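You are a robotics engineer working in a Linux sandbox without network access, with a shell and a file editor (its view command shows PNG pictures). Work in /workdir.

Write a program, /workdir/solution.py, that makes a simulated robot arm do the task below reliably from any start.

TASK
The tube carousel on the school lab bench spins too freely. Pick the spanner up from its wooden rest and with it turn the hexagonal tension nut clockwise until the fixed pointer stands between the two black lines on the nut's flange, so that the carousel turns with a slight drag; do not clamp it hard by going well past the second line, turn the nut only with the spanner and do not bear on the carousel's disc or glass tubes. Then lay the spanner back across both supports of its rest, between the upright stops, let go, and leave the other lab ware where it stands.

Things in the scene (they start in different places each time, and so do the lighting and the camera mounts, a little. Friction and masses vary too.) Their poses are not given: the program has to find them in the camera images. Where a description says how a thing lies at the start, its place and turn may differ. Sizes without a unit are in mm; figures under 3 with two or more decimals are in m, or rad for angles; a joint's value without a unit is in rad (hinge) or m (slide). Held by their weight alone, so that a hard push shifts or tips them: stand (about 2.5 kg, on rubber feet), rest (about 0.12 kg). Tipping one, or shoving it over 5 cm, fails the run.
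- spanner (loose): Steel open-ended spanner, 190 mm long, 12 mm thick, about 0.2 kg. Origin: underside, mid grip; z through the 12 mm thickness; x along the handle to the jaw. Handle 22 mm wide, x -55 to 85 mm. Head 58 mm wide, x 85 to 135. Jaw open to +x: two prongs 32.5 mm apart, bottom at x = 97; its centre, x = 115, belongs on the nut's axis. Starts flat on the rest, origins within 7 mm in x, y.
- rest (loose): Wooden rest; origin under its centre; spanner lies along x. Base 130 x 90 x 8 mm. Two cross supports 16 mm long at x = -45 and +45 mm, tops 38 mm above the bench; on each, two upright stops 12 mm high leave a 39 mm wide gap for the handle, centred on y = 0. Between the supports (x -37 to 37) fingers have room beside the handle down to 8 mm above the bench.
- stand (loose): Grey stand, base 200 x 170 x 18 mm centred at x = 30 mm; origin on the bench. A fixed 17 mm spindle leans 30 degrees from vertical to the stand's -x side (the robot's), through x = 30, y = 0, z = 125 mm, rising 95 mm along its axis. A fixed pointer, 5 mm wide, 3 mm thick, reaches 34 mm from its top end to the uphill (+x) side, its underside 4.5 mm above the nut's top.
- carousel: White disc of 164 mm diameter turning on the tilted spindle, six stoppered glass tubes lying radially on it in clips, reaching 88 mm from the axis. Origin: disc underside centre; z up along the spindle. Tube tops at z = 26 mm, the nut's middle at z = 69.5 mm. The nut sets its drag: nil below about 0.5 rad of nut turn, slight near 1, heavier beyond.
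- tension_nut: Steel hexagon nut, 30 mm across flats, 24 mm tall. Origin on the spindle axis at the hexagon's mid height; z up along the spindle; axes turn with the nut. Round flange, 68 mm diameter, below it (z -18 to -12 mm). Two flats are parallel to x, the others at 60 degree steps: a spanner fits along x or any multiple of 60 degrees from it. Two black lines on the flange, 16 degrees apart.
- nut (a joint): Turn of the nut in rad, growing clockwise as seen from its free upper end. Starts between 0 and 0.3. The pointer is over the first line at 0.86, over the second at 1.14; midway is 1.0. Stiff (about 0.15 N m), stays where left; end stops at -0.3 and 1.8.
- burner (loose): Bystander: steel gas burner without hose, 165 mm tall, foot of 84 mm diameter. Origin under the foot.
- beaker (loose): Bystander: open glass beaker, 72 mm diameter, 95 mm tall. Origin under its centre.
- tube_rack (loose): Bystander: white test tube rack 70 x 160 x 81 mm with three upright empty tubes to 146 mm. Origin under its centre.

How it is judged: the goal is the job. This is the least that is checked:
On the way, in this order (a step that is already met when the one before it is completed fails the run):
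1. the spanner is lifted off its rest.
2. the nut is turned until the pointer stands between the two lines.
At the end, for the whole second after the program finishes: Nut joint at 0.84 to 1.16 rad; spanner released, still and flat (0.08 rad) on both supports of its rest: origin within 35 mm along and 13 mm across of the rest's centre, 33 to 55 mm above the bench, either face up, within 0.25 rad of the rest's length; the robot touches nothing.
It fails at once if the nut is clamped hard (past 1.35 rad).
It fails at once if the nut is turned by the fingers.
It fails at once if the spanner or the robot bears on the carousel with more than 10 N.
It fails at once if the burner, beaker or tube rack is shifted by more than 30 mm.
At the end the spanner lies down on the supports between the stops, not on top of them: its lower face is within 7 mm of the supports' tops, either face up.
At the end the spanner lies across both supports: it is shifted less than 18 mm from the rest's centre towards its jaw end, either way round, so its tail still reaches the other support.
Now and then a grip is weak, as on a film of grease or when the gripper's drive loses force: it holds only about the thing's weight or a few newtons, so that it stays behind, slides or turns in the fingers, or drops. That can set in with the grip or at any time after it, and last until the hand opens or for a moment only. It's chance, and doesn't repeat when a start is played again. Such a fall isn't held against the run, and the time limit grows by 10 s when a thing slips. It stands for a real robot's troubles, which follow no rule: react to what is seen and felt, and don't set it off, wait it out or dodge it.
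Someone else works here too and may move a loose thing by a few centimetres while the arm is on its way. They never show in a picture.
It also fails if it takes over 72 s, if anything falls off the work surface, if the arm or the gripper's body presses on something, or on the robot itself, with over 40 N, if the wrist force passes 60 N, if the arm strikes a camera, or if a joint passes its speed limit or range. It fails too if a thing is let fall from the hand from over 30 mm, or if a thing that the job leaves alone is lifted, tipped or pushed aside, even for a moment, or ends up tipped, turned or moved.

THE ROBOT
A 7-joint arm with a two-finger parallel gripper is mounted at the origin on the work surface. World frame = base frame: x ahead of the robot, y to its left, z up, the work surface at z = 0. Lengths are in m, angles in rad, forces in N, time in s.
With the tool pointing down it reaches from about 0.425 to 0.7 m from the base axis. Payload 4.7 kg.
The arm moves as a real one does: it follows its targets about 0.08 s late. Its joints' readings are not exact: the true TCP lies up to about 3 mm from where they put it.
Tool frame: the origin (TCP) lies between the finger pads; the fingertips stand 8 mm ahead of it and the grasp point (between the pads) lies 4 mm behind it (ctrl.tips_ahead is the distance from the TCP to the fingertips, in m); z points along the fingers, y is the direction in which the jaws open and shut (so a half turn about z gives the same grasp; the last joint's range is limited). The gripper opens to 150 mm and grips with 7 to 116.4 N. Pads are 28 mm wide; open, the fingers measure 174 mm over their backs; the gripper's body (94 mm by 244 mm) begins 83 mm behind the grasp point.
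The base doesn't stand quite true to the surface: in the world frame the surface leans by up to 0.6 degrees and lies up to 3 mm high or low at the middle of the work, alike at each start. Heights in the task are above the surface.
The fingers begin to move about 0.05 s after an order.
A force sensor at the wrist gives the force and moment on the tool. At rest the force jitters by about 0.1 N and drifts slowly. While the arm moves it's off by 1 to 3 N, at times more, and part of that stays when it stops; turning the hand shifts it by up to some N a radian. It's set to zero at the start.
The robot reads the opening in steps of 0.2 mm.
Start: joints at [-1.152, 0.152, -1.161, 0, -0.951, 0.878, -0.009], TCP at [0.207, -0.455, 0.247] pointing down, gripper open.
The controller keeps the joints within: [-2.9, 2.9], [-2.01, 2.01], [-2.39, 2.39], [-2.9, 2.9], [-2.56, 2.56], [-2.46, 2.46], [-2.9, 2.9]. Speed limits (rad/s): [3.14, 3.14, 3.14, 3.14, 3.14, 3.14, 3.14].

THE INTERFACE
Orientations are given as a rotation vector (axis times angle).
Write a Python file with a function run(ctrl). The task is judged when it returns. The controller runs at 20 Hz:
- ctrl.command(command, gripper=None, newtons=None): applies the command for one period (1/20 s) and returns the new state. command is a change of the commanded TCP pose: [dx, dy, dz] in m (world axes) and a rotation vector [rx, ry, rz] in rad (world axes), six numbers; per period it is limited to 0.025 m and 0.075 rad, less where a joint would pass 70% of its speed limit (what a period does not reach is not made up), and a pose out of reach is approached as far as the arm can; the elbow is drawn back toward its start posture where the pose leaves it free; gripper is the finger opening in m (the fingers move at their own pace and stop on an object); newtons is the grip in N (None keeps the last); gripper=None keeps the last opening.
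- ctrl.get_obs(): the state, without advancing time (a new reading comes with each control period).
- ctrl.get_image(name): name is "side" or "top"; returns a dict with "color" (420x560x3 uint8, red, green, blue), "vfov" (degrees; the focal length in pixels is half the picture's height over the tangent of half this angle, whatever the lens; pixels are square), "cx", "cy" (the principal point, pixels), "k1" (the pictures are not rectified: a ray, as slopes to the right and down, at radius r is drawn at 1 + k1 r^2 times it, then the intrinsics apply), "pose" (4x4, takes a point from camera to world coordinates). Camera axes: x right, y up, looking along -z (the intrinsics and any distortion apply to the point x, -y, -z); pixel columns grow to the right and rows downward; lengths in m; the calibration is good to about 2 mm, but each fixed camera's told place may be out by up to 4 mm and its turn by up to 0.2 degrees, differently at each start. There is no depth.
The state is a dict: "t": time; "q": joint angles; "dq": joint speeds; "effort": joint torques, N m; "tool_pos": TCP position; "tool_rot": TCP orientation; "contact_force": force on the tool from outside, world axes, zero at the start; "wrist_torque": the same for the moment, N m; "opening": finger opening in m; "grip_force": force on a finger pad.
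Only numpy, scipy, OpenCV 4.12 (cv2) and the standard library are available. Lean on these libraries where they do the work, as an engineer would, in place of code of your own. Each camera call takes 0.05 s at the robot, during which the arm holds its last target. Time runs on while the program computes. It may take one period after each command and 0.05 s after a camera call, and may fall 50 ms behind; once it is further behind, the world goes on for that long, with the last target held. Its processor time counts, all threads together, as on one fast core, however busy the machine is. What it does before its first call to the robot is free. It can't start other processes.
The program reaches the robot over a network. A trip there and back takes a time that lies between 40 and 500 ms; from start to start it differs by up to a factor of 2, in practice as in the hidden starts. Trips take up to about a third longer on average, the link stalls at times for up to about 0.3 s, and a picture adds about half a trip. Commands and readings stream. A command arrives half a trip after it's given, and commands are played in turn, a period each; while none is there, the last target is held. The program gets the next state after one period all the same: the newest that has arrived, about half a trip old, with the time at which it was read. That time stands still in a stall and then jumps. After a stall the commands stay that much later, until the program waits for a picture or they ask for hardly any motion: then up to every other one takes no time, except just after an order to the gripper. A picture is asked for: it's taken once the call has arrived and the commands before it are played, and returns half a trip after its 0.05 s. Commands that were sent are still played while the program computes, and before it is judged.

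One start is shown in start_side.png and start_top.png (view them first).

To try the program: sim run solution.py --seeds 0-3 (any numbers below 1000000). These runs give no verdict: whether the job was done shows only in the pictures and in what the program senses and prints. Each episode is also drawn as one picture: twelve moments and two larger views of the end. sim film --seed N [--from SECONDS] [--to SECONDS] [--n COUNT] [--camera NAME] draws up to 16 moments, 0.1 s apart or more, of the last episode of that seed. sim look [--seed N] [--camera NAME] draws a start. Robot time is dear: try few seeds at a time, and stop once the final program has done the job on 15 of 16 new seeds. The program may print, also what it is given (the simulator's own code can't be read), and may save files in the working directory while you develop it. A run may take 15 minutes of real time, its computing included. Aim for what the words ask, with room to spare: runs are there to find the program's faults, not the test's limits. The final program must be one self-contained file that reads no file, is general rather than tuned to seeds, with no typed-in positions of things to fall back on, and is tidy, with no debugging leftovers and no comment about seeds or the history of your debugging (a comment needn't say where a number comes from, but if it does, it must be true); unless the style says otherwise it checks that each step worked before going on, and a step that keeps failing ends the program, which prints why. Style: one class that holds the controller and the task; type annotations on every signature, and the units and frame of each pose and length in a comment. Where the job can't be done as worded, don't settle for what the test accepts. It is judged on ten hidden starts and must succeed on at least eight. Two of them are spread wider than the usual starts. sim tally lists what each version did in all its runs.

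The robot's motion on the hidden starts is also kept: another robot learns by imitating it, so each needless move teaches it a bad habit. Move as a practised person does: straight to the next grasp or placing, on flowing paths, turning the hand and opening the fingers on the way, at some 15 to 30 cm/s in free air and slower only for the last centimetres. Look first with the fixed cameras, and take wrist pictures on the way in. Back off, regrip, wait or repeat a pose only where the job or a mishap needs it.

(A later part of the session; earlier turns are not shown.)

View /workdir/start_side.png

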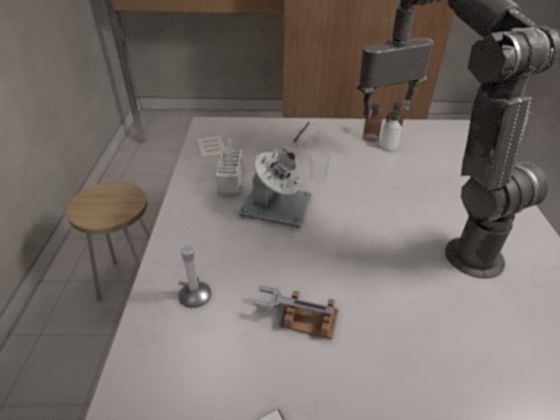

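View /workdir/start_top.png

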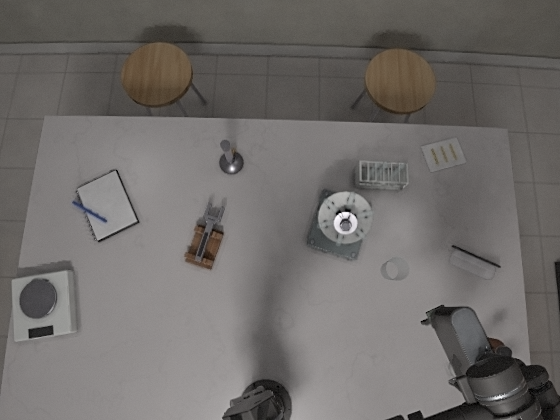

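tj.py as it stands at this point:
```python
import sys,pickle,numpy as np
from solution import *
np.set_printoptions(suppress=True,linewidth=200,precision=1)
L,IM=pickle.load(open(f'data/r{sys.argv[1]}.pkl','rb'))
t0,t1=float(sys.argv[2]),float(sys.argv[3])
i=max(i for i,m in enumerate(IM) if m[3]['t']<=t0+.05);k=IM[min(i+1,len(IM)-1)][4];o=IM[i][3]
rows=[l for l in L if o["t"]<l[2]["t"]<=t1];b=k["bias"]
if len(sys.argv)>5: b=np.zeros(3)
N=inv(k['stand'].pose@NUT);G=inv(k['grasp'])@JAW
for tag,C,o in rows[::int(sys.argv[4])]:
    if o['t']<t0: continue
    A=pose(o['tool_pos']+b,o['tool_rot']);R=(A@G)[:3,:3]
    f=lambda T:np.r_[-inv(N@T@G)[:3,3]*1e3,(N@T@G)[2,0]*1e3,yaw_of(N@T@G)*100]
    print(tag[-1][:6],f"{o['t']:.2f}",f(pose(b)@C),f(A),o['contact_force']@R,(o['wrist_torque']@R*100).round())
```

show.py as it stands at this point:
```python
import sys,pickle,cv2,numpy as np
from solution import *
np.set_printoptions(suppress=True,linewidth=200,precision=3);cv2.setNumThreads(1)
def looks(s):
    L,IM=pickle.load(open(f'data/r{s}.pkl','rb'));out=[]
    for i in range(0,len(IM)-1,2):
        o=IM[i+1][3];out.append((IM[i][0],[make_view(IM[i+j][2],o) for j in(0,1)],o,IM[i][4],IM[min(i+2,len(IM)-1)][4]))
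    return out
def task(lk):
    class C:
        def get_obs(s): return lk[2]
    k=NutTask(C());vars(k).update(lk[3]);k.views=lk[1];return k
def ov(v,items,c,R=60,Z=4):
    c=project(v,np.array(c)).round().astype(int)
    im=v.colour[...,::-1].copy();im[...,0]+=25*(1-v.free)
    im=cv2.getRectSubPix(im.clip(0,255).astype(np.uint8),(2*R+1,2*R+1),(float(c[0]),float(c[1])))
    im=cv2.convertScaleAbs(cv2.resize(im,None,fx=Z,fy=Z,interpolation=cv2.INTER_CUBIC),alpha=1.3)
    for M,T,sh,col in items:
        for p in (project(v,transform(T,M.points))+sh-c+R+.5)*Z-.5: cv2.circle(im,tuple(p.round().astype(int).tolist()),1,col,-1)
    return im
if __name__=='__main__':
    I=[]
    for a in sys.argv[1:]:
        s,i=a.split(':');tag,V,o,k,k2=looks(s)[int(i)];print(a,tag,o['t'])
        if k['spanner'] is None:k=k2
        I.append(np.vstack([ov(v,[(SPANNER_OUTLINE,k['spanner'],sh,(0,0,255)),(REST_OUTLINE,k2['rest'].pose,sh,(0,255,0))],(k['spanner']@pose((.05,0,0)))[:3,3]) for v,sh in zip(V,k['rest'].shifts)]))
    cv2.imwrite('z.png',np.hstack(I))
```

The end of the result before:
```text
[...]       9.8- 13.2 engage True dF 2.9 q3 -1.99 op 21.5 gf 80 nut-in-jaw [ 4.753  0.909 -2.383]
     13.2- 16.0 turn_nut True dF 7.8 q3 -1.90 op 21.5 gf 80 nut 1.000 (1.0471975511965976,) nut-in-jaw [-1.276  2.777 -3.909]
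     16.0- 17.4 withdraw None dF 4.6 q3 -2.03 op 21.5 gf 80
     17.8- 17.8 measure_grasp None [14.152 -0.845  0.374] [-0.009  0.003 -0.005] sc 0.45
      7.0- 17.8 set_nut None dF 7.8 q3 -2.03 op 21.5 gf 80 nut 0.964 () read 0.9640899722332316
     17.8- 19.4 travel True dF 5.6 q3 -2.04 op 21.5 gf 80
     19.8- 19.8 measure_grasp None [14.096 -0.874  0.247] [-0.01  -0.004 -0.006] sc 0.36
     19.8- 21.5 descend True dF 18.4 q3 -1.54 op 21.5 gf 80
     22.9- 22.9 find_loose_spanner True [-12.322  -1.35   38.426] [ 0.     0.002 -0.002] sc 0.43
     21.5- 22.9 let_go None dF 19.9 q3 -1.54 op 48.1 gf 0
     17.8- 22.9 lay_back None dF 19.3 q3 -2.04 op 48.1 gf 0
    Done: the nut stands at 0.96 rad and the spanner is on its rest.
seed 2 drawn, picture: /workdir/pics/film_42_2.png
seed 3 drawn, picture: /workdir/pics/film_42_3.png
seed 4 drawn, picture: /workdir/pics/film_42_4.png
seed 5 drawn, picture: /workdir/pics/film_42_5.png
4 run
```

```bash
cd /workdir; python3 tj.py 3 12.6 17.6 2; python3 tj.py 5 13.2 17 4; cat > nutpic.py <<'E'
from show import *
I=[]
for s in sys.argv[1:]:
    D=looks(s);row=[];rd=[]
    for tag,V,o,a,b in D: 
        r=read_nut(V[1],b['stand'].pose,b['stand'].shifts[1],-.1,1.35);rd.append(np.nan if r is None else r)
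    print(s,np.array(rd))
    tag,V,o,a,b=D[-1];N=b['stand'].pose@NUT;g=np.linspace(.045,-.045,400);X,Y=np.meshgrid(g,g,indexing='ij')
    im=sample(V[1].colour,project(V[1],np.dstack([X,Y,0*X-.012])@N[:3,:3].T+N[:3,3])+b['stand'].shifts[1],cv2.INTER_CUBIC)
    im=(im/im.max()*255).clip(0,255)[...,::-1].astype(np.uint8).copy();cv2.line(im,(200,0),(200,40),(0,0,255),2);cv2.circle(im,(200,200),151,(0,160,0));cv2.putText(im,s,(5,25),0,.8,(0,255,255),2);I.append(im)
I+=[I[0]*0]*(-len(I)%4)
cv2.imwrite('n.png',np.vstack([np.hstack(I[i:i+4]) for i in range(0,len(I),4)]))
E
python3 nutpic.py 2 3 4 5; python3 show.py 5:1 5:2 3:3 3:4
```

View /workdir/n.png

View /workdir/z.png

```text
engage 12.64 [-55.3  -0.    7.5   0.  -29.6] [-63.2   0.9  11.3   0.2 -29.3] [ 1.7 -0.2  0.1] [-28.  82.   4.]
engage 12.75 [-50.9   0.    6.7   0.  -29.6] [-63.2  -0.7   4.4  -8.  -29.3] [ 0.6 -0.7 -0.8] [-31.  89.   3.]
engage 12.85 [-46.5   0.    5.9   0.  -29.6] [-59.2  -1.3   2.9  -8.5 -29.4] [-0.7 -1.1 -0.4] [-36.  95.   3.]
engage 12.95 [-42.4   0.    5.1   0.  -29.6] [-50.7  -0.4   4.8  -0.6 -29.5] [1.6 0.7 0.3] [-31.  82.   5.]
engage 13.05 [-39.    0.    4.5   0.  -29.6] [-44.8  -0.1   5.2   2.4 -29.6] [ 1.1 -0.3  0.2] [-31.  84.   4.]
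engage 13.16 [-36.5   0.    4.1   0.  -29.6] [-40.6  -0.2   4.9   2.  -29.6] [ 0.5 -0.3  0.2] [-31.  85.   3.]
engage 13.25 [-34.7   0.    3.7   0.  -29.6] [-38.1  -0.2   4.5   1.1 -29.6] [ 0.  -0.9  0.8] [-32.  89.   4.]
engage 13.35 [-33.4   0.    3.5   0.  -29.6] [-35.8  -0.2   4.3   1.  -29.6] [ 0.5 -0.6  2. ] [-29.  87.   3.]
engage 13.46 [-32.3   0.    3.3   0.  -29.6] [-34.1  -0.1   4.    0.6 -29.6] [ 0.  -0.2  2.1] [-27.  90.   5.]
engage 13.55 [-31.2   0.1   3.1   0.  -29.6] [-33.1  -0.    3.9   0.3 -29.5] [-1.  -0.6  2.5] [-29.  91.   5.]
engage 13.66 [-30.1   0.1   2.9   0.  -29.6] [-32.    0.2   3.7   0.1 -29.4] [-0.9 -0.3  3.4] [-28.  94.   5.]
engage 13.75 [-29.    0.1   2.7   0.  -29.6] [-31.    0.4   3.5   0.  -29.2] [-1.1 -1.   4.4] [-28.  96.   5.]
engage 13.86 [-28.    0.1   2.5   0.  -29.6] [-29.9   0.6   3.3  -0.1 -29. ] [-1.7 -1.   4.6] [-28.  98.   5.]
engage 13.94 [-26.9   0.1   2.3   0.  -29.6] [-29.    0.8   3.1  -0.2 -28.9] [-2.2 -0.7  5.3] [-29.  99.   6.]
engage 14.06 [-25.6   0.1   2.2   0.  -29.6] [-27.8   1.    2.9  -0.2 -28.9] [-2.9 -0.8  6.5] [-28. 101.   6.]
engage 14.14 [-27.1   0.1   2.4   0.  -29.6] [-27.1   1.2   2.7  -0.7 -29. ] [-3.2 -1.   6.8] [-31. 104.   5.]
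engage 14.25 [-31.4   0.1   3.2   0.  -29.6] [-26.2   1.4   2.7  -0.2 -29.1] [-2.1 -0.7  6.3] [-26.  94.   8.]
engage 14.36 [-31.4   0.1   3.1   0.  -29.6] [-25.1   1.6   4.9   5.  -29.7] [ 0.5 -0.7 -0.4] [-35. 139.   4.]
engage 14.44 [-29.7   1.5   2.9   0.  -29.6] [-25.2   0.9   6.4   8.  -30.7] [ 0.7 -0.1  0.7] [-33.  84.   3.]
engage 14.55 [-29.2   1.9   2.7   0.  -29.6] [-27.7   1.1   5.3   4.  -30.5] [-0.5 -0.4 -0.4] [-34.  99.   4.]
engage 14.66 [-29.1   1.5   2.7   0.  -29.6] [-28.1   1.9   4.7   2.9 -30. ] [ 0.2 -0.7  0.5] [-33.  93.   5.]
engage 14.74 [-28.8   0.8   2.7   0.  -29.6] [-27.9   1.9   4.7   3.2 -29.9] [0.9 0.3 1.2] [-30.  77.   3.]
engage 14.85 [-28.3  -0.1   2.6   0.  -29.6] [-28.3   2.1   4.3   2.  -29.7] [ 0.1 -1.3  1.5] [-40.  89.   1.]
engage 14.93 [-27.6  -0.8   2.5   0.  -29.6] [-28.    2.2   4.2   2.3 -29.1] [ 0.8 -0.4  1.6] [-24.  68.   5.]
engage 14.93 [-26.6  -1.2   2.4   0.  -29.6] [-28.    2.2   4.2   2.3 -29.1] [ 0.8 -0.4  1.6] [-24.  68.   5.]
engage 15.15 [-26.6  -1.2   2.4   0.  -29.6] [-27.7   1.8   3.4   1.  -28.3] [1.4 0.3 4.2] [-16.  39.   3.]
engage 15.26 [-26.1  -1.2   2.3   0.  -29.6] [-27.8   1.6   3.3   0.6 -28.5] [1.1 0.2 4.5] [-8. 32.  9.]
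engage 15.36 [-25.   -1.2   2.2   0.  -29.6] [-27.8   1.2   2.7  -0.4 -28.7] [1.4 2.5 6.1] [43. 19. 29.]
engage 15.45 [-23.7  -1.2   2.1   0.  -29.6] [-27.8   1.1   2.3  -0.9 -28.8] [0.2 2.8 7.9] [57. 26. 35.]
engage 15.55 [-22.   -0.8   2.    0.  -29.6] [-27.9   0.8   1.3  -2.2 -28.8] [0.2 3.1 8. ] [60. 16. 34.]
engage 15.65 [-23.8  -0.8   2.2   0.  -29.6] [-28.    0.5   0.1  -3.8 -28.8] [0.9 4.1 8.6] [66. 18. 35.]
engage 15.75 [-30.5  -0.8   3.    0.  -29.6] [-28.    0.4  -1.   -6.3 -28.8] [-1.   3.6  8.8] [61. 61. 33.]
engage 15.86 [-30.8  -0.8   3.    0.  -29.6] [-27.9   0.5   0.6  -2.9 -29.2] [ 0.  -0.5  2.5] [-20.  78.  10.]
engage 15.95 [-30.9  -1.2   3.1   0.  -29.6] [-31.5  -0.6   1.5  -4.  -30.4] [-1.   0.6  0.5] [-23. 110.   3.]
engage 16.06 [-31.   -2.6   3.1   0.  -29.6] [-31.4  -1.6   2.3  -2.1 -30.4] [ 0.4 -0.8  0.3] [-34.  81.   5.]
engage 16.15 [-31.   -2.5   3.1   0.  -29.6] [-31.3  -2.2   2.9  -1.2 -30. ] [ 0.3 -0.5  0.5] [-34.  90.   3.]
engage 16.25 [-30.8  -2.    3.1   0.  -29.6] [-31.5  -2.7   3.   -1.  -29.8] [ 0.7 -0.4  0.7] [-34.  89.   3.]
engage 16.36 [-30.5  -1.1   3.    0.  -29.6] [-31.4  -2.6   3.1  -0.8 -29.7] [ 0.5 -0.4  0.5] [-31.  89.   2.]
engage 16.45 [-29.9  -0.2   2.9   0.  -29.6] [-31.4  -2.6   3.2  -0.7 -29.8] [ 0.7 -0.4  0.7] [-34.  85.   3.]
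engage 16.55 [-29.    0.4   2.7   0.  -29.6] [-31.8  -1.9   3.1  -1.1 -29.9] [ 0.3 -0.5  0.7] [-35.  91.   3.]
engage 16.65 [-27.9   0.8   2.5   0.  -29.6] [-32.8  -1.7   1.8  -4.  -29.8] [ 0.3 -0.5  0.8] [-32.  90.   4.]
engage 16.75 [-26.8   1.    2.3   0.  -29.6] [-33.3  -1.6   0.5  -6.7 -29.7] [-0.5 -1.3  2.5] [-41.  86.   1.]
engage 16.85 [-25.6   1.2   2.2   0.  -29.6] [-31.2  -0.8   0.7  -5.1 -29.7] [-1.  -0.3  1.7] [-33.  94.   4.]
engage 16.94 [-23.9   1.4   2.    0.  -29.6] [-28.    0.1   1.5  -1.2 -29.7] [0.1 0.6 0.9] [-30.  85.   4.]
engage 17.05 [-21.7   1.4   2.    0.  -29.6] [-25.4   1.1   1.9   0.7 -29.6] [0.6 0.2 0.6] [-32. 111.  -3.]
engage 17.16 [-19.3   1.4   2.    0.  -29.6] [-25.2   1.3   1.2  -4.  -29.4] [-3.5 -0.7  1.7] [-50. 162.  -9.]
engage 17.26 [-18.    1.4   2.    0.  -29.6] [-24.9   0.9   0.4  -8.9 -29.1] [-7.7  0.2  2.9] [-12. 239.  -2.]
engage 17.36 [-24.3   1.4   2.4   0.  -29.6] [-24.8   0.8  -0.2 -13.1 -28.9] [-9.9  1.1  5.4] [  6. 274.   2.]
engage 17.45 [-28.3   1.4   2.6   0.  -29.6] [-24.8   0.9   0.5 -11.7 -29. ] [-9.5 -1.4  0.5] [-30. 283.   2.]
engage 17.56 [-25.7   1.    0.5  -9.8 -29.1] [-25.2   1.6   3.9  -3.  -29.7] [-3.6 -2.6 -1. ] [-79. 196. -25.]
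turn_n 13.33 [-4.  -1.5  2.   0.  80.5] [-4.  -1.   2.3  0.6 81.1] [-0.2 -1.4  0.6] [68. 76. -3.]
turn_n 13.53 [-3.8 -1.5  2.   0.  72.5] [-3.  -1.4  2.5  1.  79.8] [-0.9 -1.6  0.9] [70. 80. -1.]
turn_n 13.73 [-3.6 -1.5  2.   0.  61. ] [ 0.3 -2.6  3.4  3.2 70.2] [-2.4 -1.5 -0.1] [ 82. 142.   7.]
turn_n 13.93 [-3.8 -1.5  2.   0.  49.6] [ 0.7 -2.5  3.3  3.4 58.7] [-2.8 -2.   0.7] [ 40. 172.   9.]
turn_n 14.13 [-4.  -1.6  1.9  0.  38.2] [ 0.8 -2.6  3.4  3.8 47.1] [-3.9 -2.3  1.2] [  2. 165.  -3.]
turn_n 14.33 [-4.4 -2.   1.9  0.  26.7] [ 1.  -2.9  3.6  4.6 34.9] [-0.8 -2.7 -0.5] [ -9. 146.  -4.]
turn_n 14.53 [-4.2 -2.3  1.6  0.  15.3] [ 1.1 -3.   4.7  6.2 23.5] [ 0.9 -2.2 -5. ] [-15. 146.  -1.]
turn_n 14.72 [-3.6 -2.6  0.3  0.   3.9] [ 1.2 -3.1  4.6  7.9 12. ] [ 4.  -1.6 -3.7] [-47.  90.  -7.]
turn_n 14.93 [-2.6 -2.8 -0.6  0.  -6.8] [ 1.4 -3.2  2.6  9.4  0.1] [ 4.  -3.9  4.8] [-82. -10. -15.]
turn_n 15.13 [ -1.6  -3.2   0.1   0.  -12.5] [ 1.6 -3.3  2.1  7.6 -9.2] [ 2.7 -3.2  7.5] [-89.  -2. -15.]
turn_n 15.26 [ -1.1  -3.7   1.5   0.  -12.9] [  1.7  -3.4   2.3   6.6 -12.4] [ 2.1 -3.3  6.1] [-78.  10.  -9.]
turn_n 15.53 [-0.8 -4.1  2.1  0.1 -8.8] [  1.7  -3.2   2.7   5.8 -13.3] [ 2.6 -3.7  3.8] [-95.  14. -22.]
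turn_n 15.72 [-0.8 -5.   2.7  0.1 -0.4] [ 1.2 -3.2  2.3  2.1 -7.5] [-1.  -2.8  0.2] [-62. 127. -23.]
turn_n 15.93 [-1.5 -5.4  2.7  0.   4.5] [ 1.4 -2.9  3.7 -0.5  1.4] [-2.3 -0.7  0.2] [  4. 158.  -0.]
withdr 16.12 [-2.3 -5.5  2.6  0.   4.7] [ 1.1 -2.6  4.   1.5  5.8] [-0.2 -0.6  0.8] [  8. 128.   3.]
withdr 16.33 [-9.3 -5.5  2.6  0.   4.7] [-2.  -4.3  3.8  3.4  5.3] [ 1.  -0.8  1. ] [11. 94.  3.]
withdr 16.52 [-19.3  -5.4   2.6   0.    4.7] [-13.3  -4.3   2.9  -1.5   4.7] [-0.1 -0.4  0.5] [  1. 107.   1.]
withdr 16.73 [-29.2  -5.4   2.6   0.    4.7] [-23.3  -5.1   3.   -0.1   4.6] [ 0.9 -0.4  0.7] [ 3. 99. -0.]
withdr 16.93 [-40.5  -4.8   8.2   0.    4.7] [-33.5  -5.6   3.4  -0.2   4.7] [ 1.4 -0.8  0.3] [ 1. 99. -1.]
2 [0.112 0.112 0.111 0.111 0.958 0.96  0.963]
3 [0.296 0.299 0.301 0.297 0.298 0.298 0.974 0.973 0.974]
4 [0.174 0.171 0.17  0.174 0.93    nan   nan]
5 [0.237 0.235 0.237 0.237 0.964 0.963 0.963]
5:1 ['', 'pick_up'] 4.3583
5:2 ['', 'pick_up'] 7.0333
3:3 ['', 'set_nut'] 11.45
3:4 ['', 'set_nut'] 19.0667
```

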